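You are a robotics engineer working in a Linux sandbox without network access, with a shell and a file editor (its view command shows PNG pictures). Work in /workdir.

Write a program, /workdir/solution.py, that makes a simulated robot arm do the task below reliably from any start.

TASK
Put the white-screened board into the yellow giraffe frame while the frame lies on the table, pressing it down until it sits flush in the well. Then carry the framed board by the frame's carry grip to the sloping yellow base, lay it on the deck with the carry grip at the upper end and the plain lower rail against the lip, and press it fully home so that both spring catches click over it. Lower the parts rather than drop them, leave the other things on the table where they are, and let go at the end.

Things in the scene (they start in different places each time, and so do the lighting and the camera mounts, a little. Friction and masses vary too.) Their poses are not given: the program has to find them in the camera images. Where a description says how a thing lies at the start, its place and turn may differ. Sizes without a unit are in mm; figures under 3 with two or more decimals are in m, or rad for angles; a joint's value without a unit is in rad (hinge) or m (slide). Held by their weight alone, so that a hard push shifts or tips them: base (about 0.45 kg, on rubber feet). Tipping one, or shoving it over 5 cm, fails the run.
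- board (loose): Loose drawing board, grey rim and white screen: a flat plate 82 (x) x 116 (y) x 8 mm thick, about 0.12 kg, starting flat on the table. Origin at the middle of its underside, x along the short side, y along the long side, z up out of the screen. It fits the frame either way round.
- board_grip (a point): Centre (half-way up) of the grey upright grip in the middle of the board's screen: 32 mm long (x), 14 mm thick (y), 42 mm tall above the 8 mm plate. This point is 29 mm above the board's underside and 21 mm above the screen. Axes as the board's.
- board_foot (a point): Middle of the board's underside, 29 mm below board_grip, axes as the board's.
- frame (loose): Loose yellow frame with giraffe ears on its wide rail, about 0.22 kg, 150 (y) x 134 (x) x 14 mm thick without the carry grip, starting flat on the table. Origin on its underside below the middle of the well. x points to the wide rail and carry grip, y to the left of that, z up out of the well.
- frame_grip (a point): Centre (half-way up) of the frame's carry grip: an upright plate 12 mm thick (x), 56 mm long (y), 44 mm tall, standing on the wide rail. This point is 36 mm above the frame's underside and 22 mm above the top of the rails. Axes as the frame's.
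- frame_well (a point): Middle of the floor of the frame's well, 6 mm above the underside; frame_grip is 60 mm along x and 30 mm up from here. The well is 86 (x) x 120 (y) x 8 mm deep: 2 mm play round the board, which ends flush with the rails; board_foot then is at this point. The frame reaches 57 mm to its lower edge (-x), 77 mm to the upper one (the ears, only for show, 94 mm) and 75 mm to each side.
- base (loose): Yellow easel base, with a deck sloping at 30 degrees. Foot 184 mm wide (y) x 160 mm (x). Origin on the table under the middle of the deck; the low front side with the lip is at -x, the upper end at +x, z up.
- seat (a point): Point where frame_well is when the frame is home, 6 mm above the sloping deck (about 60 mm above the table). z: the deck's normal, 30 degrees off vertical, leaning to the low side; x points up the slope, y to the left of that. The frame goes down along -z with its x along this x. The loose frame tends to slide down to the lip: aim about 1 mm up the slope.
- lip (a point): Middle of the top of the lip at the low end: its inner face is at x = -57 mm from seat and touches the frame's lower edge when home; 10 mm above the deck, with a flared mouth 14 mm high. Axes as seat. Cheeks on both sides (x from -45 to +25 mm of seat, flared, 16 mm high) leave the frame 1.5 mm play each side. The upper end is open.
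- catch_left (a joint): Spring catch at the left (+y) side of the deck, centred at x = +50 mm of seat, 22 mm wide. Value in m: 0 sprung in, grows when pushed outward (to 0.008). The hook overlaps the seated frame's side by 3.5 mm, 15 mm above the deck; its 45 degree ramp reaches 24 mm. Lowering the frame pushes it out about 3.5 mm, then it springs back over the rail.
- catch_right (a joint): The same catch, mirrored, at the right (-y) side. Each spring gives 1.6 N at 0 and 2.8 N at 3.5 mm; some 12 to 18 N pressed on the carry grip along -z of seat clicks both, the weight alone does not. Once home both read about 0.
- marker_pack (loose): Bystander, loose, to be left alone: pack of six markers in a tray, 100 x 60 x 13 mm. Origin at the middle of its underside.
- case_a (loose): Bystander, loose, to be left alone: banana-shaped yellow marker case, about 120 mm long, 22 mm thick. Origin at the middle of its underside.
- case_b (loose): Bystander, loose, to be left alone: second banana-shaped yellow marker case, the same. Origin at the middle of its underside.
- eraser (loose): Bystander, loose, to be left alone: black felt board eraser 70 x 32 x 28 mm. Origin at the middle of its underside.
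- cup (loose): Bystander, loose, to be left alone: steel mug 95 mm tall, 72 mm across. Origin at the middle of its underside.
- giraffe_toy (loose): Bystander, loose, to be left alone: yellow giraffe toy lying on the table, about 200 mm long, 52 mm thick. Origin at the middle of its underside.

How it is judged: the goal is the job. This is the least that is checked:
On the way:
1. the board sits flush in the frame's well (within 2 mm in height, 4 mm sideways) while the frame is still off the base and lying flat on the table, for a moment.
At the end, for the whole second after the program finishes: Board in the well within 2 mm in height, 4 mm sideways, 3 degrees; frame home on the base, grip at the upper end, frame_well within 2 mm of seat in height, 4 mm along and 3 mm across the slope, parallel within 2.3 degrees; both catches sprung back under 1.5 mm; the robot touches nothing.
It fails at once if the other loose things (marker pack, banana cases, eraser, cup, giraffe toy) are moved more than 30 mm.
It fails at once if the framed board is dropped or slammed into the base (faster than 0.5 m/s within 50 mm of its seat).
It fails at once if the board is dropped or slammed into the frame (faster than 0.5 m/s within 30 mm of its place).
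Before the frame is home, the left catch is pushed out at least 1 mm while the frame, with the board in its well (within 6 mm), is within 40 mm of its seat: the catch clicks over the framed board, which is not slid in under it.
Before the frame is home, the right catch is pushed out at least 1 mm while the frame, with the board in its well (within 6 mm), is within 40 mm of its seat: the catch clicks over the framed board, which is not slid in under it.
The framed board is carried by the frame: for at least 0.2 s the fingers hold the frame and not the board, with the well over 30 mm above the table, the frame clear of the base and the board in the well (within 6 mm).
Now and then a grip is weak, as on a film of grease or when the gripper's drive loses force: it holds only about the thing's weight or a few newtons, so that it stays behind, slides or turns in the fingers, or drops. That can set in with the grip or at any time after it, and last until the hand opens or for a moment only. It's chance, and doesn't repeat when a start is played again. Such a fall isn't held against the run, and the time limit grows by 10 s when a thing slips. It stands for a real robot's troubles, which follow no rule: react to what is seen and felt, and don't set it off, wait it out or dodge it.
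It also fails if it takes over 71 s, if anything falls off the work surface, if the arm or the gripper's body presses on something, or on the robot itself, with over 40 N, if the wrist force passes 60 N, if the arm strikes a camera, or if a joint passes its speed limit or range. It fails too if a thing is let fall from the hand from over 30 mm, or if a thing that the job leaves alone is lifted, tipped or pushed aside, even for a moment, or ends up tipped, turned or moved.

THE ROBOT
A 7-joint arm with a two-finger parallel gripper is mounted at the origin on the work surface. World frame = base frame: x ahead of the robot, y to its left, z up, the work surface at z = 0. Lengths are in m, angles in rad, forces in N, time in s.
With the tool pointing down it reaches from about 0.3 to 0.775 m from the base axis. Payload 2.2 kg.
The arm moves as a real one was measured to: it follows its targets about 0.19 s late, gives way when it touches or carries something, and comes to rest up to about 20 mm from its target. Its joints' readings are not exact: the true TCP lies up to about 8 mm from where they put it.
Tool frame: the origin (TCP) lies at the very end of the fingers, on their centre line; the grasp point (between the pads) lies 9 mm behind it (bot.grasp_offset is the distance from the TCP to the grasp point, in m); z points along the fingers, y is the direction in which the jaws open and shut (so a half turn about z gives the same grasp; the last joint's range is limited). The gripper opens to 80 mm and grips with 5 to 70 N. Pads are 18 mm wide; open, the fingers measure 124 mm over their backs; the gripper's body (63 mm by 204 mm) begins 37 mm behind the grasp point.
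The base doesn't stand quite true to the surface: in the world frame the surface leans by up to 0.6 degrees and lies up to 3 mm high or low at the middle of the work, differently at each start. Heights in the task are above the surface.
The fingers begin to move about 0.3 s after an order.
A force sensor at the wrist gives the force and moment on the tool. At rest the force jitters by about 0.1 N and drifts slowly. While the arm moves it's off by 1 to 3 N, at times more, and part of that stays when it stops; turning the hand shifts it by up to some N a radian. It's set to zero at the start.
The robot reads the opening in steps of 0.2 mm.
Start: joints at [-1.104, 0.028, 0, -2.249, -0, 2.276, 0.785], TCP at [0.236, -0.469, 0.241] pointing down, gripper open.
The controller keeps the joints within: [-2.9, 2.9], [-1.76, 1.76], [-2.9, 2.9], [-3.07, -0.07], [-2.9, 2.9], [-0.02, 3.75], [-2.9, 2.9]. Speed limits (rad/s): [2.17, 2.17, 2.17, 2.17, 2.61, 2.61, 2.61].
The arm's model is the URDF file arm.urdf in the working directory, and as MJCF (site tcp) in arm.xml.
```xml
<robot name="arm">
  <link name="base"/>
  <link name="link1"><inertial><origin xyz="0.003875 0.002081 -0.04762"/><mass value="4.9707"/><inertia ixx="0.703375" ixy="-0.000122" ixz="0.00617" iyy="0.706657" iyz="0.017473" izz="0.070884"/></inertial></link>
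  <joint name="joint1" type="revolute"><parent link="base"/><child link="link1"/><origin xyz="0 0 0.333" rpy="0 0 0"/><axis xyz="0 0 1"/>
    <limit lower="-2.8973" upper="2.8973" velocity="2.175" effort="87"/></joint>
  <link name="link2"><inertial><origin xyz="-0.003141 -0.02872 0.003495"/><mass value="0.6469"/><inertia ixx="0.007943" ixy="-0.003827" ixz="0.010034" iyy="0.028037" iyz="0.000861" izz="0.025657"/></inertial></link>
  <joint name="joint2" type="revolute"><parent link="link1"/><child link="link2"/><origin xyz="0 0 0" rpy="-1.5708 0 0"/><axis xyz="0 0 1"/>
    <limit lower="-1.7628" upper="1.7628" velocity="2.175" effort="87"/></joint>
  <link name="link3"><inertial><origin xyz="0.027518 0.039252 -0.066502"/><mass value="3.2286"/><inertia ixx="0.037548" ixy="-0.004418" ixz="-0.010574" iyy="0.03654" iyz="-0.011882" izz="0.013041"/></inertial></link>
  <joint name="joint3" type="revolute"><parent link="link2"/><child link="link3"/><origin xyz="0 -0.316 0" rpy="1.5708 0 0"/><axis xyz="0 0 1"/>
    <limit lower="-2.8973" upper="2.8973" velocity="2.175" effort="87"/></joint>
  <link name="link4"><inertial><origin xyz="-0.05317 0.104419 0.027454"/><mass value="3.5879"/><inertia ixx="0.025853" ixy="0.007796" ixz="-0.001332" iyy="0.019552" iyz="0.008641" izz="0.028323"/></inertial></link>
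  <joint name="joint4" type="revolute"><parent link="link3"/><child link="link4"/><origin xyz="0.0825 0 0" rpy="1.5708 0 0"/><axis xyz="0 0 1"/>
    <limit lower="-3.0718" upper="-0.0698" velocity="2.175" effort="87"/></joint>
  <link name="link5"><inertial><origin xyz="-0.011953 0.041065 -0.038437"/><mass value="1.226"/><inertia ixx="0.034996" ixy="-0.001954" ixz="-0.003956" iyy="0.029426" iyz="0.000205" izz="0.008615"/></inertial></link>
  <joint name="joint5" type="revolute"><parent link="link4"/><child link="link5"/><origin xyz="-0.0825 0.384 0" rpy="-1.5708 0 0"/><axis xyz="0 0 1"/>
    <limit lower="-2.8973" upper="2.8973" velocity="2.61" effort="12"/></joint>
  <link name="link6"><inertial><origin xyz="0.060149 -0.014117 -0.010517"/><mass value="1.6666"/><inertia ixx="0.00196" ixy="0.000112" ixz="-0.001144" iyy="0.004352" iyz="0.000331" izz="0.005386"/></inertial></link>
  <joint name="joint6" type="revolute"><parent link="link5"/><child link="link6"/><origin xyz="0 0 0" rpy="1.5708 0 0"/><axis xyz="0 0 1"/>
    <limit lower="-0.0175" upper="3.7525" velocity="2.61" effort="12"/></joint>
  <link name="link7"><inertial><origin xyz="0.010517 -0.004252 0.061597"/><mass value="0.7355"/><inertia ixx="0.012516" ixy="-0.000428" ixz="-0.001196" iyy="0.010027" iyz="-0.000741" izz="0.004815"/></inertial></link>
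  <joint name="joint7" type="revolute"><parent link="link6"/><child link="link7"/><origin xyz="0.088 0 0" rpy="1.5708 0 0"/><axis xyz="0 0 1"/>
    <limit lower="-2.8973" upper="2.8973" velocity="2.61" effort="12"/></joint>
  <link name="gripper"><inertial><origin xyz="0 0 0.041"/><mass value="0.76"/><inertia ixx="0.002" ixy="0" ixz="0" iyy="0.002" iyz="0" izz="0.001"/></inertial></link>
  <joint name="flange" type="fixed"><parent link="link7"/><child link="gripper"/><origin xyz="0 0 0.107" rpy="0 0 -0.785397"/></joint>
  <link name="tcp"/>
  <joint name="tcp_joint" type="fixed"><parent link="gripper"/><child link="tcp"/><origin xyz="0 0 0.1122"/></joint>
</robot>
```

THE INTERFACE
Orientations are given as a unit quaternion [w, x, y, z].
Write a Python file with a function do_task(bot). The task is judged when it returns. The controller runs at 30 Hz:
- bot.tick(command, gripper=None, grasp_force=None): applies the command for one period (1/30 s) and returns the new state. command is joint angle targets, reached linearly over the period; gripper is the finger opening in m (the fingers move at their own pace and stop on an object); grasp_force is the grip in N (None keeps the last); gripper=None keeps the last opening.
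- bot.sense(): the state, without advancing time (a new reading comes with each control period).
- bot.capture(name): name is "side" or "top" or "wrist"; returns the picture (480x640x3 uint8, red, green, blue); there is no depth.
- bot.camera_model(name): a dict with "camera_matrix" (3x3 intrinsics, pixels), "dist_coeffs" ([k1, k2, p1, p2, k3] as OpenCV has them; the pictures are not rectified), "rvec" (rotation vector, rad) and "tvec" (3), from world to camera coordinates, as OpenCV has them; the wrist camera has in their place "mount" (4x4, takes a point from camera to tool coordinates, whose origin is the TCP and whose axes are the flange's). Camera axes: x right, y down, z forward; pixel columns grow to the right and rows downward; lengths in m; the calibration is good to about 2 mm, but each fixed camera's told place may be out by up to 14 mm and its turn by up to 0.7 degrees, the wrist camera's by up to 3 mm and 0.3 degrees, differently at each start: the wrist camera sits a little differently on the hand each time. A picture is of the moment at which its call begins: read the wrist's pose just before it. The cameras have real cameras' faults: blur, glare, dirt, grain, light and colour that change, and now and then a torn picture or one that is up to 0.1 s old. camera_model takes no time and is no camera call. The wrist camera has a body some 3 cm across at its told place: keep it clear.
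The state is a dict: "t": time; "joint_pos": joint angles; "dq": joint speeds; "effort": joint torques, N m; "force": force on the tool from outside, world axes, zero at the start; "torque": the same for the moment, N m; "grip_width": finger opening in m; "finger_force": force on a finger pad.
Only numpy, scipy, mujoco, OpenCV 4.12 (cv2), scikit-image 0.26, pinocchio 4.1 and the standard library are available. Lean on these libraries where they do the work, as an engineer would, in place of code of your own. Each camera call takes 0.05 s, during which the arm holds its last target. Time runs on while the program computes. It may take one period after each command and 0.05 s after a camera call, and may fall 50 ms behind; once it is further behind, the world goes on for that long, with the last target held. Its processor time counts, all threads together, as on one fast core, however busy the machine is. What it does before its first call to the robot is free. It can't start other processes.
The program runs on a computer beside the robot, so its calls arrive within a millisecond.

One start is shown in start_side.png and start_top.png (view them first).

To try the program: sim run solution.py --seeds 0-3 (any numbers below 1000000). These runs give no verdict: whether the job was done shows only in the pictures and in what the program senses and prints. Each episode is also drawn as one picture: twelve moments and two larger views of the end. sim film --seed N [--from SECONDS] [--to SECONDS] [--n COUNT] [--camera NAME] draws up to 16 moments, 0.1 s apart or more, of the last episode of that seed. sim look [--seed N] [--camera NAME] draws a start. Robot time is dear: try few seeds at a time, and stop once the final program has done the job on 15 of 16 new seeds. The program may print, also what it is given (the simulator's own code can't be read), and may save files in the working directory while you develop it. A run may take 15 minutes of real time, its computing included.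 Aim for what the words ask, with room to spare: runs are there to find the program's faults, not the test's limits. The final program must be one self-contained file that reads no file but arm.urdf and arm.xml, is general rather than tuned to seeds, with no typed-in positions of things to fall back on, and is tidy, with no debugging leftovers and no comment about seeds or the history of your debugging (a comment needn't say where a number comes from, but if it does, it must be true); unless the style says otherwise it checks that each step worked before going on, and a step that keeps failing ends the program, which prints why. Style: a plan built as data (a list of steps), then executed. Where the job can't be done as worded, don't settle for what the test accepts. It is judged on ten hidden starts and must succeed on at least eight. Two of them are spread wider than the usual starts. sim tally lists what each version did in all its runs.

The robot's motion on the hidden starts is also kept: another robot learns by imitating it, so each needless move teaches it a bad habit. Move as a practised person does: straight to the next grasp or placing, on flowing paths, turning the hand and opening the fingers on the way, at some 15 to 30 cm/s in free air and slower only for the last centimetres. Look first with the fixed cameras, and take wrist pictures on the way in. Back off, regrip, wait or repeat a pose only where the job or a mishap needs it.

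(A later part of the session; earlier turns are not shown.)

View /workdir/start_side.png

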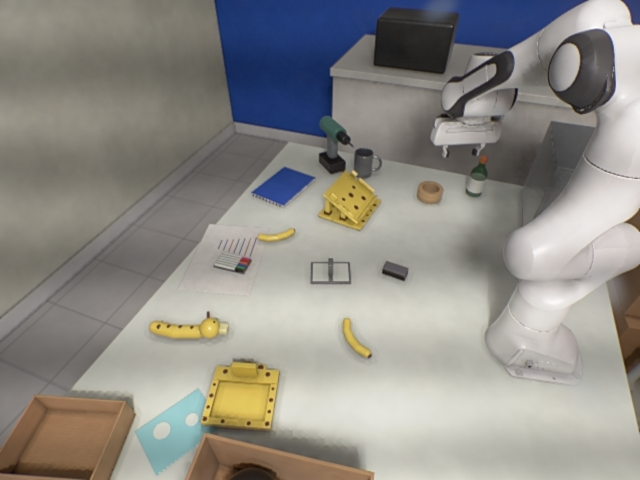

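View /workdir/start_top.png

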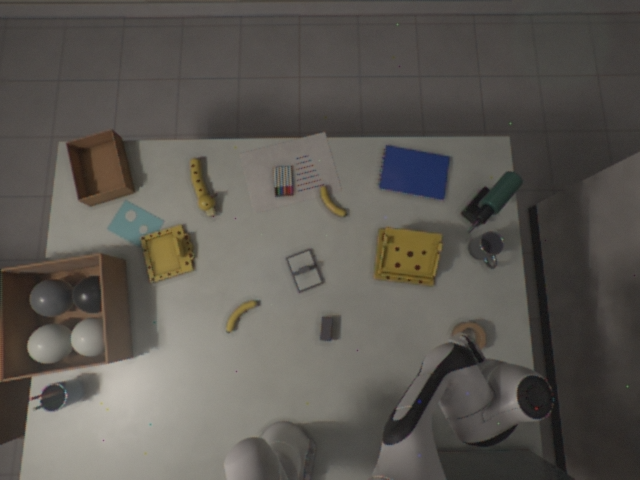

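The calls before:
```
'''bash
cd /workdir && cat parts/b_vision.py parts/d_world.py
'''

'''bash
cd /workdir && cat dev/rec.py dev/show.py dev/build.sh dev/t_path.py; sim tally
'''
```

```text
# ---------------------------------------------------------------- shapes of the parts

LIGHT, YELLOW = 0, 1            # picture channels in which an edge shows
SEAT = pose((0, 0, 60 * MM), (0, -30 * DEG, 0))         # in the base
WELL = pose((0, 0, 6 * MM))                             # in the frame
HOME = SEAT @ inv(WELL)                                 # the seated frame, in the base


@dataclass
class Box:
    pose: np.ndarray
    half: np.ndarray

    def moved(self, T):
        return Box(T @ self.pose, self.half)

    def crossing(self, eye, points):
        """Where rays enter the box (0 at the eye, 1 at the points); infinite if they miss."""
        R = self.pose[:3, :3]
        start, rays = (eye - self.pose[:3, 3]) @ R, (points - eye) @ R + 1e-12
        a, b = (-self.half - start) / rays, (self.half - start) / rays
        enter, leave = np.minimum(a, b).max(1), np.maximum(a, b).min(1)
        return np.where((enter < leave) & (leave > 0), enter, np.inf)

    def distance(self, points):
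        out = np.abs(apply(inv(self.pose), points)) - self.half
        return np.linalg.norm(np.maximum(out, 0), axis=1) + np.minimum(out.max(1), 0)

    def lattice(self, pitch=20 * MM):
        axes = [np.linspace(-h, h, int(np.ceil(2 * h / pitch)) + 1) for h in self.half]
        return apply(self.pose, np.stack(np.meshgrid(*axes), -1).reshape(-1, 3))


def box(x, y, z, within=np.eye(4)):
    """A box from its (low, high) limits in mm."""
    limits = np.array([x, y, z]) * MM
    return Box(within @ pose(limits.mean(1)), np.abs(limits[:, 1] - limits[:, 0]) / 2)


# Edges are rows of: point (3), tangent (3), direction in which the channel rises (3),
# channel, weight in the fit.

def line_edges(a, b, rising, channel, weight, pitch):
    count = int(np.linalg.norm(b - a) / pitch)
    points = a + np.outer((np.arange(count) + 0.5) / count, b - a)
    return np.c_[points, np.tile(np.r_[unit(b - a), unit(rising), channel, weight], (count, 1))]


def spot_edges(spots, within, count):
    """Rims of dark spots (x, y, radius in mm), mirrored in y, in the xy plane of `within`."""
    angles = np.arange(count) * 2 * np.pi / count
    out = np.c_[np.cos(angles), np.sin(angles), 0 * angles]
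    along, R = np.cross((0, 0, 1), out), within[:3, :3]
    return np.vstack([
        np.c_[apply(within, ((x, side, 0) + radius * out) * MM), along @ R.T, out @ R.T,
              np.full(count, LIGHT), np.ones(count)]
        for x, y, radius in spots for side in {y, -y}])


def rim_edges(x, y, z, inward, weight):
    """A rectangle of half sizes x, y (mm), brighter inside (inward = 1) or outside (-1)."""
    corners = np.array([(x, y, z), (-x, y, z), (-x, -y, z), (x, -y, z)]) * MM
    return np.vstack([line_edges(a, b, -inward * (a + b) * (1, 1, 0), LIGHT, weight, 5 * MM)
                      for a, b in zip(corners, np.roll(corners, -1, 0))])


def outline_edges(plate, weight):
    """The long edges of a yellow plate; those that form its outline are chosen per picture."""
    rows = []
    for along, side, level in itertools.product((0, 1), (-1, 1), (-1, 1)):
        sign = np.array([side, side, level], float)
        sign[along] = 0
        ends = sign * plate.half + np.outer((-0.95, 0.95), np.eye(3)[along] * plate.half)
        rows.append(line_edges(*apply(plate.pose, ends), -plate.pose[:3, :3] @ sign,
                               YELLOW, weight, 6 * MM if weight else 12 * MM))
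    return np.vstack(rows)


@dataclass(eq=False)
class Shape:
    name: str
    boxes: list
    edges: np.ndarray
    catch: float                # how far from its expected place an edge is looked for


BOARD = Shape("board",
              [box((-41, 41), (-58, 58), (0, 8)), box((-17, 17), (-8, 8), (8, 51)),
               box((-35, 35), (-8, 8), (8, 11))],
              np.vstack([rim_edges(35, 52, 8.4, 1, 1), rim_edges(41, 58, 6, -1, 0)]), 8 * MM)

FRAME_PLATE = box((-57, 77), (-75, 75), (0, 14))
FRAME = Shape("frame",
              [FRAME_PLATE, box((53, 67), (-29, 29), (14, 59)), box((77, 95), (-44, 44), (0, 13))],
              np.vstack([spot_edges([(64.2, 50, 6), (30, 67, 3.5), (4, 67, 5), (-22, 67, 4),
                                     (-48, 67, 5), (-50, 28, 4.5)], pose((0, 0, 14.4 * MM)), 8),
                         outline_edges(FRAME_PLATE, 0)]), 3 * MM)

DECK = box((-63, 82.1), (-82.6, 82.6), (-9.5, -7.2), SEAT)
FOOT = box((-69.1, 91.3), (-92, 92), (4.5, 6.6))
BASE = Shape("base",
             [DECK, FOOT, box((-63, -57), (-75, 75), (-6, 10), SEAT),
              box((40, 72), (-82, 82), (7, 70))]
             + [box(x, (side * y, side * 82.5), (-6, z), SEAT) for side in (-1, 1)
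                for x, y, z in (((-45, 25), 76, 10), ((39, 61), 71, 18))],
             np.vstack([spot_edges([(20, 40, 7), (10, 0, 10), (-30, 30, 9)],
                                   HOME @ pose((0, 0, 0.5 * MM)), 14),
                        outline_edges(DECK, 0.25), outline_edges(FOOT, 0.15)]), 4 * MM)


def hand_boxes(opening):
    """The gripper's body and fingers, in the tool frame."""
    y = opening / 2 / MM
    return [box((-32, 32), (-102, 102), (-112, -46))] + [
        box((-12, 12), (side * (y - 2), side * (y + thick)), z) for side in (-1, 1)
        for thick, z in ((16, (-20, 1)), (22, (-46, -20)))]


# ---------------------------------------------------------------- measuring in a picture

@dataclass
class Sighting:
    pose: np.ndarray
    information: np.ndarray     # 6 x 6, from the picture alone
    pull: np.ndarray            # information times the delta that the picture alone asks for
    quality: float              # share of the edges in view that were found
    count: int


class View:
    """A picture with its camera's pose, freed of lens distortion."""

    def __init__(self, image, model, camera=None):
        self.K = model["camera_matrix"]
        if camera is None:
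            camera = inv(pose(np.ravel(model["tvec"]), model["rvec"]))
            image = cv2.undistort(image, self.K, model["dist_coeffs"])
        else:
            image = cv2.medianBlur(image, 3)
        self.camera, self.eye = camera, camera[:3, 3]
        red, green, blue = cv2.split(cv2.GaussianBlur(image.astype(np.float32), (3, 3), 0.6))
        self.channels = [green + 3, (np.minimum(red, green) - blue) / (green + 8)]
        self.slopes = {}

    def project(self, points):
        """Pixels of the points, and how they change as the points move (n x 2 x 3)."""
        h = apply(inv(self.camera), points) @ self.K.T
        depth = np.maximum(h[:, 2:], 1e-3)
        pixels, rows = h[:, :2] / depth, self.K @ self.camera[:3, :3].T
        return pixels, (rows[:2] - pixels[:, :, None] * rows[2]) / depth[:, :, None]

    def visible_edges(self, shape, T, obstacles):
        """Rows of shape.edges in plain view, with their image normals."""
        edges, R = shape.edges, T[:3, :3]
        points, rising = apply(T, edges[:, :3]), edges[:, 6:9] @ R.T
        pixels, slope = self.project(points)
        tangent = np.einsum("nij,nj->ni", slope, edges[:, 3:6] @ R.T)
        normals = unit(tangent[:, ::-1] * (1, -1))
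        normals *= np.sign(np.einsum("ni,nij,nj->n", normals, slope, rising))[:, None]
        seen = np.all((pixels > 4) & (pixels < (635, 475)), axis=1)
        outline = edges[:, 9] == YELLOW
        probes = points - outline[:, None] * rising * 2 * MM
        free = np.where(outline, 1e3, 1 - 4 * MM / np.linalg.norm(points - self.eye, axis=1))
        for solid in [b.moved(T) for b in shape.boxes] + obstacles:
            seen &= solid.crossing(self.eye, probes) > free
        if outline.any():       # an outline right beside something in front would be mistaken for it
            for solid in obstacles:
                seen[outline] &= solid.crossing(self.eye, points[outline] + rising[outline] * 4 * MM) > 1
        return edges[seen], normals[seen]

    def edge_directions(self, shrink):
        """Gradients of both channels, shrunk to a coarser scale; near unit length on edges."""
        if shrink not in self.slopes:
            self.slopes[shrink] = []
            for image, faint in ((np.log(self.channels[LIGHT]), 0.05), (self.channels[YELLOW], 0.05)):
                image = cv2.resize(image, None, fx=1 / shrink, fy=1 / shrink,
                                   interpolation=cv2.INTER_AREA)
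                gx, gy = (cv2.Sobel(image, -1, *order, scale=1 / 8) for order in ((1, 0), (0, 1)))
                size = np.sqrt(gx * gx + gy * gy + faint ** 2)
                self.slopes[shrink].append((gx / size, gy / size))
        return self.slopes[shrink]

    def search(self, shape, T, reach, turns, obstacles=()):
        """Slide and turn the shape in its own plane around T; returns the best (score, pose)."""
        pixel = np.linalg.norm(T[:3, 3] - self.eye) / self.K[0, 0]
        shrink = int(np.clip(round(2.2 * MM / pixel), 1, 4))
        steps = np.arange(-reach, reach + MM, 3 * MM)
        shifts = np.stack(np.meshgrid(steps, steps)).reshape(2, -1).astype(np.float32)
        best = (-1.0, T)
        for turn in turns:
            turned = T @ pose(turn=(0, 0, turn))
            edges, normals = self.visible_edges(shape, turned, list(obstacles))
            score = np.zeros(shifts.shape[1])
            for channel, gradient in enumerate(self.edge_directions(shrink)):
                rows = edges[:, 9] == channel
                if not rows.any():
                    continue
                pixels, slope = self.project(apply(turned, edges[rows, :3]))
                pixels = ((pixels + 0.5) / shrink - 0.5).astype(np.float32)
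                slope = (slope @ T[:3, :2] / shrink).astype(np.float32)
                u, v = (pixels[:, i, None] + slope[:, i] @ shifts for i in (0, 1))
                for part, normal in zip(gradient, normals[rows].T.astype(np.float32)):
                    score += normal @ cv2.remap(part, u, v, cv2.INTER_LINEAR)
            k = score.argmax()
            if score[k] / max(len(edges), 60) > best[0]:
                best = (score[k] / max(len(edges), 60), pose(T[:3, :2] @ shifts[:, k]) @ turned)
        return best

    def edge_offsets(self, channels, pixels, normals, reach):
        """Distance along each normal to the rising edge there, and whether there is one."""
        steps = np.arange(-reach - 2, reach + 3)
        u, v = ((pixels[:, i, None] + normals[:, i, None] * steps).astype(np.float32) for i in (0, 1))
        light, yellow = (cv2.remap(image, u, v, cv2.INTER_LINEAR, borderMode=cv2.BORDER_REPLICATE)
                         for image in self.channels)
        profile = np.where(channels[:, None] == LIGHT, light / light.mean(1, keepdims=True), yellow)
        rise = profile[:, 2:] - profile[:, :-2]
        k = (rise[:, 1:-1] * (1 - 0.4 * (steps[2:-2] / reach) ** 2)).argmax(1) + 1
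        before, peak, after = (rise[np.arange(len(k)), k + i] for i in (-1, 0, 1))
        found = (peak > 0.08) & (peak >= before) & (peak >= after)
        return steps[k + 1] + 0.5 * (after - before) / np.maximum(2 * peak - before - after, 1e-6), found

    def fit(self, shape, T, spread, obstacles=()):
        """Pull the shape's edges onto the picture's, from T, which is good to `spread` (6)."""
        edges, normals = self.visible_edges(shape, T, list(obstacles))
        used = edges[:, 10] > 0
        edges, normals = edges[used], normals[used]
        if len(edges) < 20:
            return None
        prior, start = np.diag(1 / np.square(spread)), T
        widest = int(np.clip(shape.catch * self.K[0, 0] / np.linalg.norm(T[:3, 3] - self.eye), 6, 22))
        for reach in (widest, widest // 2 + 1, 3):
            points = apply(T, edges[:, :3])
            pixels, slope = self.project(points)
            offsets, found = self.edge_offsets(edges[:, 9], pixels, normals, reach)
            push = np.einsum("ni,nij->nj", normals, slope)
            J = np.c_[push, np.cross(points - T[:3, 3], push)]
            delta, strayed = np.zeros(6), difference(T, start)
            for scale in np.geomspace(reach / 2, max(reach / 5, 0.5), 5):
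                miss = offsets - J @ delta
                weights = found * edges[:, 10] / (1 + (miss / scale) ** 2) ** 2 / 0.6 ** 2
                information = J.T @ (J * weights[:, None])
                delta = np.linalg.solve(information + prior, J.T @ (weights * offsets) - prior @ strayed)
            T = nudged(T, delta)
        miss = offsets - J @ delta
        good = found & (np.abs(miss) < 1.5)
        return Sighting(T, information, J.T @ (weights * miss),
                        np.average(good, weights=edges[:, 10]), int(good.sum()))

    def table_map(self, image, height, xs, ys):
        """The image resampled on a level grid."""
        grid = np.stack(np.meshgrid(xs, ys, [height], indexing="ij"), -1).reshape(-1, 3)
        h = apply(inv(self.camera), grid) @ self.K.T
        pixels = (h[:, :2] / np.maximum(h[:, 2:], 1e-3)).reshape(len(xs), len(ys), 2)
        return cv2.remap(image, pixels.astype(np.float32), None, cv2.INTER_LINEAR,
                         borderMode=cv2.BORDER_REPLICATE)


# ---------------------------------------------------------------- finding parts anywhere in reach

CELL = 3 * MM
GRID_X, GRID_Y = np.arange(0.15, 0.9, CELL), np.arange(-0.65, 0.65, CELL)
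IN_REACH = np.abs(np.hypot(GRID_X[:, None], GRID_Y) - 0.54) < 0.28
ALL_ROUND = np.arange(0, 360, 7.5) * DEG


def peaks(score, count, least, apart):
    """Grid cells of the highest separate maxima within reach."""
    score, cells = np.where(IN_REACH, score, 0).astype(np.float32), []
    while len(cells) < count and score.max() > least:
        i, j = np.unravel_index(score.argmax(), score.shape)
        cells.append((i, j))
        cv2.circle(score, (int(j), int(i)), int(apart / CELL), 0, -1)
    return cells


def board_guesses(view):
    """Places that look like a dark rim with a bar across it, as (pose, reach, turns)."""
    light = np.log(view.table_map(view.channels[LIGHT], 8 * MM, GRID_X, GRID_Y))
    lines = np.minimum(cv2.morphologyEx(light, cv2.MORPH_BLACKHAT, np.ones((7, 7))), 0.5)
    yaws = np.arange(0, np.pi, 10 * DEG)
    x, y = np.mgrid[-24:25, -24:25] * CELL / MM
    scores = []
    for yaw in yaws:
        u, v = np.abs(x * np.cos(yaw) + y * np.sin(yaw)), np.abs(y * np.cos(yaw) - x * np.sin(yaw))
        outside = np.maximum(u - 38, v - 55)
        drawn = (np.abs(outside) < 4) | ((outside < 0) & (v < 6))
        near = outside < 12
        scores.append(cv2.filter2D(lines, -1, (near * (drawn - drawn[near].mean())).astype(np.float32)))
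    scores = np.array(scores)
    return [(pose((GRID_X[i], GRID_Y[j], 0), (0, 0, yaws[scores[:, i, j].argmax()])),
             9 * MM, np.arange(-8, 9, 4) * DEG) for i, j in peaks(scores.max(0), 5, 0, 40 * MM)]


def yellow_guesses(view, height):
    """The middles of broad yellow patches, as (pose, reach, turns)."""
    yellow = view.table_map(view.channels[YELLOW], height, GRID_X, GRID_Y)
    middle, high = np.percentile(yellow[IN_REACH], (50, 98))
    mask = (yellow > middle + 0.35 * (high - middle)).astype(np.uint8)
    mask = cv2.morphologyEx(mask, cv2.MORPH_CLOSE, np.ones((7, 7)))
    cover = cv2.GaussianBlur(mask.astype(np.float32), (0, 0), 45 * MM / CELL)
    return [(pose((GRID_X[i], GRID_Y[j], 0)), 27 * MM, ALL_ROUND) for i, j in peaks(cover, 3, 0.42, 130 * MM)]


def find(view, shape, obstacles=(), hints=()):
    """Matches for a part lying anywhere in reach or near a hint, as (score, pose), best first."""
    guesses = board_guesses(view) if shape is BOARD else yellow_guesses(
        view, 14 * MM if shape is FRAME else 45 * MM)
    matches = []
    for guess in guesses + [(hint, 48 * MM, ALL_ROUND) for hint in hints]:
        T = view.search(shape, *guess, obstacles)[1]
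        matches.append(view.search(shape, T, 6 * MM, np.arange(-4, 5, 2) * DEG, obstacles))
    return sorted(matches, key=lambda match: -match[0])


# ---------------------------------------------------------------- what is known about the scene

PARTS = (BOARD, FRAME, BASE)
ASKEW = [(0, (0, 0, 0)), (12 * MM, (0, 0, 0))] + [      # heights and tilts of a part after a fall
    (10 * MM, np.array(axis) * 10 * DEG) for axis in ((1, 0, 0), (-1, 0, 0), (0, 1, 0), (0, -1, 0))]


def spread(shift, turn):
    """Six standard deviations from mm and degrees (single values or triples)."""
    return np.r_[np.broadcast_to(shift, 3) * MM, np.broadcast_to(turn, 3) * DEG]


class World:
    """Kalman filter over joint offsets, camera mount, picture age and the three parts' poses.

    A part in the hand is kept in the tool frame, the others in the world frame.
    """
    OFFSETS, MOUNT, AGE = slice(0, 7), slice(7, 13), 13
    SLOT = {part: slice(14 + 6 * k, 20 + 6 * k) for k, part in enumerate(PARTS)}
    OFFSET_SPREAD = np.array([6, 15, 6, 15, 8, 12, 8]) * 1e-3

    def __init__(self, kinematics, wrist_model):
        self.kin, self.model = kinematics, wrist_model
        self.offsets, self.mount, self.age = np.zeros(7), np.array(wrist_model["mount"]), 0.0
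        self.poses, self.held = {}, set()
        self.seen = dict.fromkeys(PARTS, -np.inf)       # time of the last good sighting
        self.missed = dict.fromkeys(PARTS, 0)           # pictures in a row that should have had one
        self.cov = np.diag(np.r_[self.OFFSET_SPREAD, spread(1.7, 0.2), np.zeros(19)] ** 2)
        self.touched = None                             # a part that the hand may be shoving
        self.last_q = None

    def tool(self, q):
        return self.kin.forward(q + self.offsets)[0]

    def where(self, part, q):
        return self.tool(q) @ self.poses[part] if part in self.held else self.poses[part]

    def _forget(self, slot, deviations):
        self.cov[slot, :] = self.cov[:, slot] = 0
        self.cov[slot, slot] = np.diag(np.square(deviations))

    def put(self, part, T, deviations):
        self.held.discard(part)
        self.poses[part], self.missed[part] = T, 0
        self._forget(self.SLOT[part], deviations)

    def put_roughly(self, found):
        """Poses from one fixed camera; they share its error and the table's lean."""
        for part, T in found.items():
            self.put(part, T, spread((5, 5, 1), (0.15, 0.15, 2)))
        shared = np.diag(spread((12, 12, 3), (0.35, 0.35, 0.4)) ** 2)
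        follow = {part: carried(np.eye(3), T[:3, 3] - (0.5, 0, 0)) for part, T in found.items()}
        for a, b in itertools.product(found, repeat=2):
            self.cov[self.SLOT[a], self.SLOT[b]] += follow[a] @ shared @ follow[b].T

    def take(self, part, q):
        self.put(part, inv(self.tool(q)) @ self.where(part, q), spread((1.5, 2.5, 1), 1))
        self.held.add(part)

    def drop(self, q, deviations):
        for part in list(self.held):
            self.put(part, self.where(part, q), deviations)

    def let_fall(self, q):
        """What was in the hand has fallen: expect it flat on the table below."""
        heights = {FRAME: 0, BOARD: WELL[2, 3] if FRAME in self.held else 0}
        for part in list(self.held):
            T, height = self.where(part, q), self.poses[BASE][2, 3] + heights[part]
            self.put(part, pose((*T[:2, 3], height), (0, 0, yaw_of(T))), spread((14, 14, 3), (1, 1, 4)))

    def _predict(self, part, state):
        """The camera's pose, the part's, and how the sighting depends on the filter's state."""
        tool, J = self.kin.forward(state["joint_pos"] + self.offsets - self.age * state["dq"])
        camera, R = tool @ self.mount, tool[:3, :3]
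        H = np.zeros((6, len(self.cov)))
        if part in self.held:
            T = tool @ self.poses[part]
            H[:, self.SLOT[part]] = carried(R, np.zeros(3))
        else:
            T = self.poses[part]
            H[:, self.SLOT[part]] = np.eye(6)
            H[:, self.OFFSETS] = -carried(np.eye(3), T[:3, 3] - tool[:3, 3]) @ J
            H[:, self.AGE] = -H[:, self.OFFSETS] @ state["dq"]
        H[:, self.MOUNT] = -carried(R, T[:3, 3] - camera[:3, 3])
        return tool, camera, T, H

    def doubt(self, part, state):
        """How well a lying part's place is known from the camera's present place, in m."""
        H = self._predict(part, state)[3][:3, :].copy()
        H[:, self.AGE] = 0
        return np.sqrt(np.diag(H @ self.cov @ H.T).max())

    def obstacles(self, part, tool, state):
        return [b.moved(tool) for b in hand_boxes(state["grip_width"])] + [
            b.moved(tool @ T if other in self.held else T) for other, T in self.poses.items()
            if other is not part and not (part is BOARD and other is not BASE)
            for b in other.boxes] + (
            [FRAME.boxes[1].moved(self.where(FRAME, state["joint_pos"]))] if part is BOARD else [])

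    def observe(self, image, state):
        """Update everything from one wrist picture."""
        q = state["joint_pos"]
        moved = np.abs(q - (q if self.last_q is None else self.last_q))
        self.last_q, self.age = q, 0.018
        self._forget(slice(self.AGE, self.AGE + 1), [0.03])
        self.cov[self.OFFSETS, self.OFFSETS] += np.diag(moved * 2e-3 ** 2)
        view = View(image, self.model, np.eye(4))
        for part in sorted(PARTS, key=lambda p: (p not in self.held, -self.seen[p])):
            wander = spread(0.3, 0.2) if part in self.held else spread(0.05, 0.02)
            if part is self.touched:
                wander = spread((2, 1.5, 0.1), (0.03, 0.03, 0.5))
            self.cov[self.SLOT[part], self.SLOT[part]] += np.diag(wander ** 2)
            self._sight(view, part, state)

    def _sight(self, view, part, state):
        tool, camera, T, H = self._predict(part, state)
        view.camera, view.eye = camera, camera[:3, 3]
        obstacles, distance = self.obstacles(part, tool, state), np.linalg.norm(T[:3, 3] - view.eye)
        if distance > 0.6 or view.visible_edges(part, T, obstacles)[0][:, 10].sum() < (6 if part is BASE else 22):
            return
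        doubt = np.sqrt(np.diag(H @ self.cov @ H.T))
        loose = doubt + spread(2, 1)
        sighting = view.fit(part, T, loose, obstacles) if doubt[:2].max() < 6 * MM else None
        if sighting is None or sighting.quality < 0.8:
            reach = np.clip(3 * doubt[:2].max(), 12 * MM, 42 * MM)
            guess = view.search(part, T, reach, np.array([-3, 0, 3]) * DEG, obstacles)[1]
            sighting = view.fit(part, guess, loose, obstacles)
        self.missed[part] += 1
        if sighting is None or sighting.quality < 0.8:
            return
        if not self._update(sighting, T, H, state, 40):
            if part not in self.held and self.missed[part] < 2:
                return
            self.cov[self.SLOT[part], self.SLOT[part]] += np.diag(spread(6, 4) ** 2)    # it has moved
            if not self._update(sighting, T, H, state, 40):
                return
        self.seen[part], self.missed[part] = state["t"], 0

    def refind(self, part, image, model, state):
        """Look for a part that has fallen: on the table, askew on another part, or on the deck."""
        tool, wrist = self.tool(state["joint_pos"]), "mount" in model
        view = View(image, model, tool @ self.mount if wrist else None)
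        obstacles = [b.moved(tool) for b in hand_boxes(state["grip_width"])]
        hints = [pose((*self.poses[other][:2, 3], 0)) for other in (BOARD, FRAME)]
        hints += [self.poses[BASE] @ HOME @ pose((0, 0, height)) for height in (4 * MM, 18 * MM)]
        best = (0.0, None)
        for _, flat in find(view, part, obstacles, hints)[:2]:
            for height, tilt in ASKEW:
                T = view.search(part, flat @ pose((0, 0, height), tilt), 18 * MM, [0], obstacles)[1]
                sighting = view.fit(part, T, spread(10, 6), obstacles) if wrist else None
                if sighting and sighting.quality > 0.8 and sighting.count > 30:
                    best = max(best, (sighting.quality, sighting.pose), key=lambda match: match[0])
                elif not wrist:
                    best = max(best, view.search(part, T, 3 * MM, np.array([-2, 0, 2]) * DEG, obstacles),
                               key=lambda match: match[0])
        if best[0] < 0.5:
            return False
        self.put(part, best[1], spread(3, 2) if wrist else spread((14, 14, 8), (6, 6, 3)))
        return True

    def _update(self, sighting, T, H, state, gate):
        blur = np.linalg.norm(H[:3, self.AGE]) * 0.004
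        floor = np.diag((spread(0.25, 0.1) + np.r_[[blur] * 3, [blur * 3] * 3]) ** 2)
        noise = np.linalg.inv(sighting.information + np.eye(6))
        innovation = difference(sighting.pose, T) + noise @ sighting.pull
        weight = np.linalg.inv(H @ self.cov @ H.T + noise + floor)
        if innovation @ weight @ innovation > gate:
            return False
        gain = self.cov @ H.T @ weight
        change = gain @ innovation
        self.cov = self.cov - gain @ H @ self.cov
        self.cov = (self.cov + self.cov.T) / 2
        self.offsets = self.offsets + change[self.OFFSETS]
        self.mount = nudged(self.mount, change[self.MOUNT])
        self.age += change[self.AGE]
        for part, slot in self.SLOT.items():
            self.poses[part] = nudged(self.poses[part], change[slot])
        return True
```

```text


_task = do_task
def do_task(bot):
    import pickle, time, hashlib, traceback
    L = dict(ticks=[], pics=[], ev=[], models={n: bot.camera_model(n) for n in ("top", "side", "wrist")})
    jobs = []
    init = Job.__init__
    def _init(s, b):
        jobs.append(s); init(s, b)
    Job.__init__ = _init
    obs = World.observe
    def _obs(w, image, state):
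        pre = dict(w.__dict__); pre = {k: (v.copy() if hasattr(v, 'copy') else v) for k, v in pre.items() if k not in ('kin', 'model')}
        t0 = time.process_time(); obs(w, image, state)
        nm = lambda d: {p.name: v for p, v in d.items()}
        for k in ('poses', 'seen', 'missed'): pre[k] = nm(pre[k])
        pre['held'] = [p.name for p in pre['held']]
        L['pics'][-1].update(state=state, pre=pre, poses=nm(w.poses), held=[p.name for p in w.held], seen=nm(w.seen), missed=nm(w.missed), off=w.offsets, mount=w.mount, age=w.age, cpu=time.process_time() - t0)
    World.observe = _obs
    class B:
        grasp_offset = bot.grasp_offset
        def sense(s): return bot.sense()
        def camera_model(s, n): return bot.camera_model(n)
        def capture(s, n):
            st = bot.sense(); im = bot.capture(n); L['pics'].append(dict(name=n, im=im, t=st['t'], state=st)); return im
        def tick(s, c, **k):
            st = bot.tick(c, **k); a = jobs[0].arm
            L['ticks'].append(dict(st, cmd=c, err=a.error, push=a.push, learn=not a.yielding, bias=a.bias.copy(), opening=a.opening)); return st
    try:
        _task(B())
        if os.path.exists('/workdir/ORBIT'):
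            j = jobs[0]; S = j.world.poses[BASE] @ SEAT; T0 = j.world.tool(j.arm.path.goal); sg = np.sign((inv(S) @ T0)[1, 0])
            for p, r, yaw in (((0, -.06*sg, .13), (0, 0, 0), 0), ((.05, .05*sg, .17), (0, .5, 0), -.8*sg), ((.08, 0, .15), (0, .6, 0), -1.5*sg), ((-.06, -.03*sg, .15), (0, .05, 0), -1.4*sg)):
                T = S @ pose(p, r) @ pose(turn=(0, 0, yaw)) @ pose(turn=rotvec(inv(S) @ T0))
                q = j.kin.inverse(T, j.arm.path.goal, posture=1.0, damping=1e-3, rounds=20); d = j.kin.move_time(j.arm.path.goal, q) + .2
                j.straight_to(q, d); j.run(d + .5)
    except Exception:
        traceback.print_exc(); print(traceback.format_exc())
    tag = hashlib.md5(L['models']['top']['tvec'].tobytes()).hexdigest()[:5]
    print('log', tag)
    for k in range(0, len(L['pics']), 50): np.save(f'/workdir/data/im_{tag}_{k//50}.npy', np.array([p.pop('im') for p in L['pics'][k:k+50]]))
    pickle.dump(L, open(f'/workdir/data/run_{tag}.pk', 'wb'))
import sys,pickle,glob,time; sys.path.insert(0,'/workdir')
from solution import *
from plot import plot
sys.modules["program"]=sys.modules["solution"]
np.set_printoptions(precision=2,suppress=True,linewidth=190)
N={p.name:p for p in PARTS}; kin=Kinematics()
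def br(im): return np.ascontiguousarray((255*np.clip(im/np.percentile(im,99),0,1)**.7).astype('uint8')[...,::-1])
def load(tag,images=True):
    L=pickle.load(open(f'/workdir/data/run_{tag}.pk','rb'))
    if images:
      for k in range(0,len(L['pics']),50):
        for p,im in zip(L['pics'][k:k+50],np.load(f'/workdir/data/im_{tag}_{k//50}.npy',mmap_mode='r')): p['im']=im
    return L
def world_at(L,p):
    w=World(kin,L['models']['wrist']); w.offsets,w.mount,w.age=p['off'],p['mount'],p['age']; w.poses={N[k]:v for k,v in p['poses'].items()}; w.held={N[k] for k in p['held']}; return w
def overlay(L,p):
    im=br(np.array(p['im']))
    if 'poses' in p:
        w=world_at(L,p)
        for part in PARTS:
            tool,cam,T,H=w._predict(part,p['state']); v=View(np.array(p['im']),w.model,cam)
            e,n=v.visible_edges(part,T,w.obstacles(part,tool,p['state'])); e=e[e[:,10]>0]
            col=(0,200,0) if p['seen'][part.name]==p['state']['t'] else (0,0,255)
            if len(e):
              for u in v.project(apply(T,e[:,:3]))[0]: cv2.circle(im,tuple(int(a) for a in u*16),20,col,-1,cv2.LINE_AA,4)
    cv2.putText(im,f"{p['t']:.2f} age {p.get('age',0):.3f}",(5,470),0,.7,(255,0,0),2); return im
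def traces(L,t0=0,t1=99):
    T=[k for k in L['ticks'] if t0<=k['t']<=t1]; g=lambda k:np.array([x[k] for x in T]); t=g('t')
    P=np.array([kin.forward(q)[0][:3,3] for q in g('joint_pos')])
    plot([('err mm',t,g('err')[:,:3]*1e3),('err deg',t,g('err')[:,3:]/DEG),('force',t,g('force')),('push',t,g('push')),('speed',t,np.linalg.norm(np.gradient(P,t,axis=0),axis=1)),('z',t,P[:,2]),('dq',t,g('dq')),('width,ff',t,np.c_[g('grip_width')*1e3,g('finger_force')]),('bias',t,g('bias'))],'/workdir/m2.png',H=140)
if __name__=='__main__':
    L=load(sys.argv[1]); t0,t1=(float(a) for a in sys.argv[2:4]); n=int(sys.argv[4]) if len(sys.argv)>4 else 9
    ps=[p for p in L['pics'] if t0<=p['t']<=t1]; ims=[overlay(L,ps[int(round(i))]) for i in np.linspace(0,len(ps)-1,n)]
    cv2.imwrite('/workdir/m.png',np.vstack([np.hstack(ims[k:k+3]) for k in range(0,n,3)])); traces(L,*([t0,t1] if len(sys.argv)>5 else []))
    print('cpu',np.percentile([p['cpu'] for p in L['pics'] if 'cpu' in p],(50,90,100))*1e3,'off',L['pics'][-1]['off']*1e3, difference(L['pics'][-1]['mount'],L['models']['wrist']['mount'])*1e3)
cd /workdir; cat parts/[a-f]_*.py > solution.py; cat solution.py dev/rec.py > dev_run.py
import sys,pickle,time; sys.path.insert(0,'/workdir')
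from solution import *
np.set_printoptions(precision=2,suppress=True,linewidth=170)
kin=Kinematics();r=np.random.default_rng(0)
R=[]
for i in range(120):
    while True:
        xy=np.c_[r.uniform(.40,.68,3),r.uniform(-.39,.39,3)]
        if min(np.linalg.norm(xy[a]-xy[b]) for a,b in((0,1),(0,2),(1,2)))>.19 and np.hypot(*xy.T).max()<.72: break
    P={p:pose((*xy[k],0),(0,0,r.uniform(-1,1)*(.45 if p is BASE else np.pi))) for k,p in enumerate(PARTS)}
    t0=time.process_time()
    try: w=min(transfers(kin,P,FRAME),key=lambda w:w.cost)
    except Mishap as e: print(e,xy[1:].ravel());continue
    t1=time.process_time()
    T=P[BASE]@HOME@w.grasp.tool; n=(P[BASE]@HOME)[:3,2]; hov=kin.inverse(pose(n*.032)@T,w.end)
    pts=np.vstack([hand_bulk(.024)]+[b.lattice(.1) for b in hand_boxes(0)[1:]]+[apply(inv(w.grasp.tool),FRAME_PLATE.lattice(.03))])
    st=route(kin,w.start,hov,UP,run_in(FRAME,P[BASE]@HOME,w.grasp),pts,[b.moved(P[BASE]) for b in HULLS[BASE]]);path=Path(w.start,st);t2=time.process_time()
    Q=path.at(np.arange(0,path.end,1/30));Ts=np.array([kin.forward(q)[0] for q in Q])
    sp=(np.abs(np.diff(Q,axis=0))*30/kin.SPEED).max();lim=np.minimum(Q-kin.LOW,kin.HIGH-Q).min()
    tilt=np.arccos((Ts@inv(w.grasp.tool))[:,2,2].min())/DEG
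    dev=np.abs(difference(kin.forward((hov+w.end)/2)[0],pose(n*.016)@T))[:3].max()*1e3
    fine=apply(inv(w.grasp.tool),FRAME_PLATE.lattice(.007));clr=min(clearance(apply(X,fine),[b.moved(P[BASE]) for b in BASE.boxes]).min() for X in Ts[15::2])*1e3;back=run_in(FRAME,P[BASE]@HOME,w.grasp)[:2]@(T-Ts[0])[:2,3]<-.005
    R.append((sp,lim,np.linalg.svd(kin.forward(w.end)[1])[1][-1],abs(w.end[4]),w.cost,path.end,tilt,dev,Ts[:,2,3].max(),np.linalg.norm(np.diff(Ts[:,:3,3],axis=0),axis=1).max()*30,t1-t0,t2-t1,clr,w.grasp.penalty,back,st[1].start/st[0].duration))
    if sp>.85 or lim<0 or R[-1][2]<.04 or tilt>40 or clr<6: print(i,xy[1:].ravel(),np.array(R[-1]),w.end)
print('speed lim sv q5 cost T tilt dev zmax vmax cpu cpu clr pen back 1-ov');print(np.percentile(R,(0,10,50,75,90,100),axis=0))
version 1, dev/grab.py: 2 runs, on seeds 0-1; peak wrist force 0 N, highest fall 0 mm, largest shift of a thing to be left alone 0 mm
version 2, dev/grab.py: 10 runs, on seeds 2-11; peak wrist force 0 N, highest fall 0 mm, largest shift of a thing to be left alone 0 mm
version 3, dev/survey.py: 1 runs, on seeds 1; peak wrist force 2 N, highest fall 0 mm, largest shift of a thing to be left alone 0 mm
version 4, dev_run.py: 1 runs, on seeds 2; peak wrist force 9 N, highest fall 1 mm, largest shift of a thing to be left alone 0 mm
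version 5, dev_run.py: 3 runs, on seeds 1-3; peak wrist force 9 N, highest fall 1 mm, largest shift of a thing to be left alone 0 mm
version 6, dev_run.py: 3 runs, on seeds 1-3; peak wrist force 23 N, highest fall 0 mm, largest shift of a thing to be left alone 0 mm
version 7, dev_run.py: 2 runs, on seeds 3-4; peak wrist force 22 N, highest fall 0 mm, largest shift of a thing to be left alone 0 mm
version 8, dev_run.py: 4 runs, on seeds 3-6; peak wrist force 32 N, highest fall 1 mm, largest shift of a thing to be left alone 0 mm
version 9, dev_run.py: 4 runs, on seeds 4,6-8; peak wrist force 25 N, highest fall 0 mm, largest shift of a thing to be left alone 0 mm
The program as it stands hasn't run.
```

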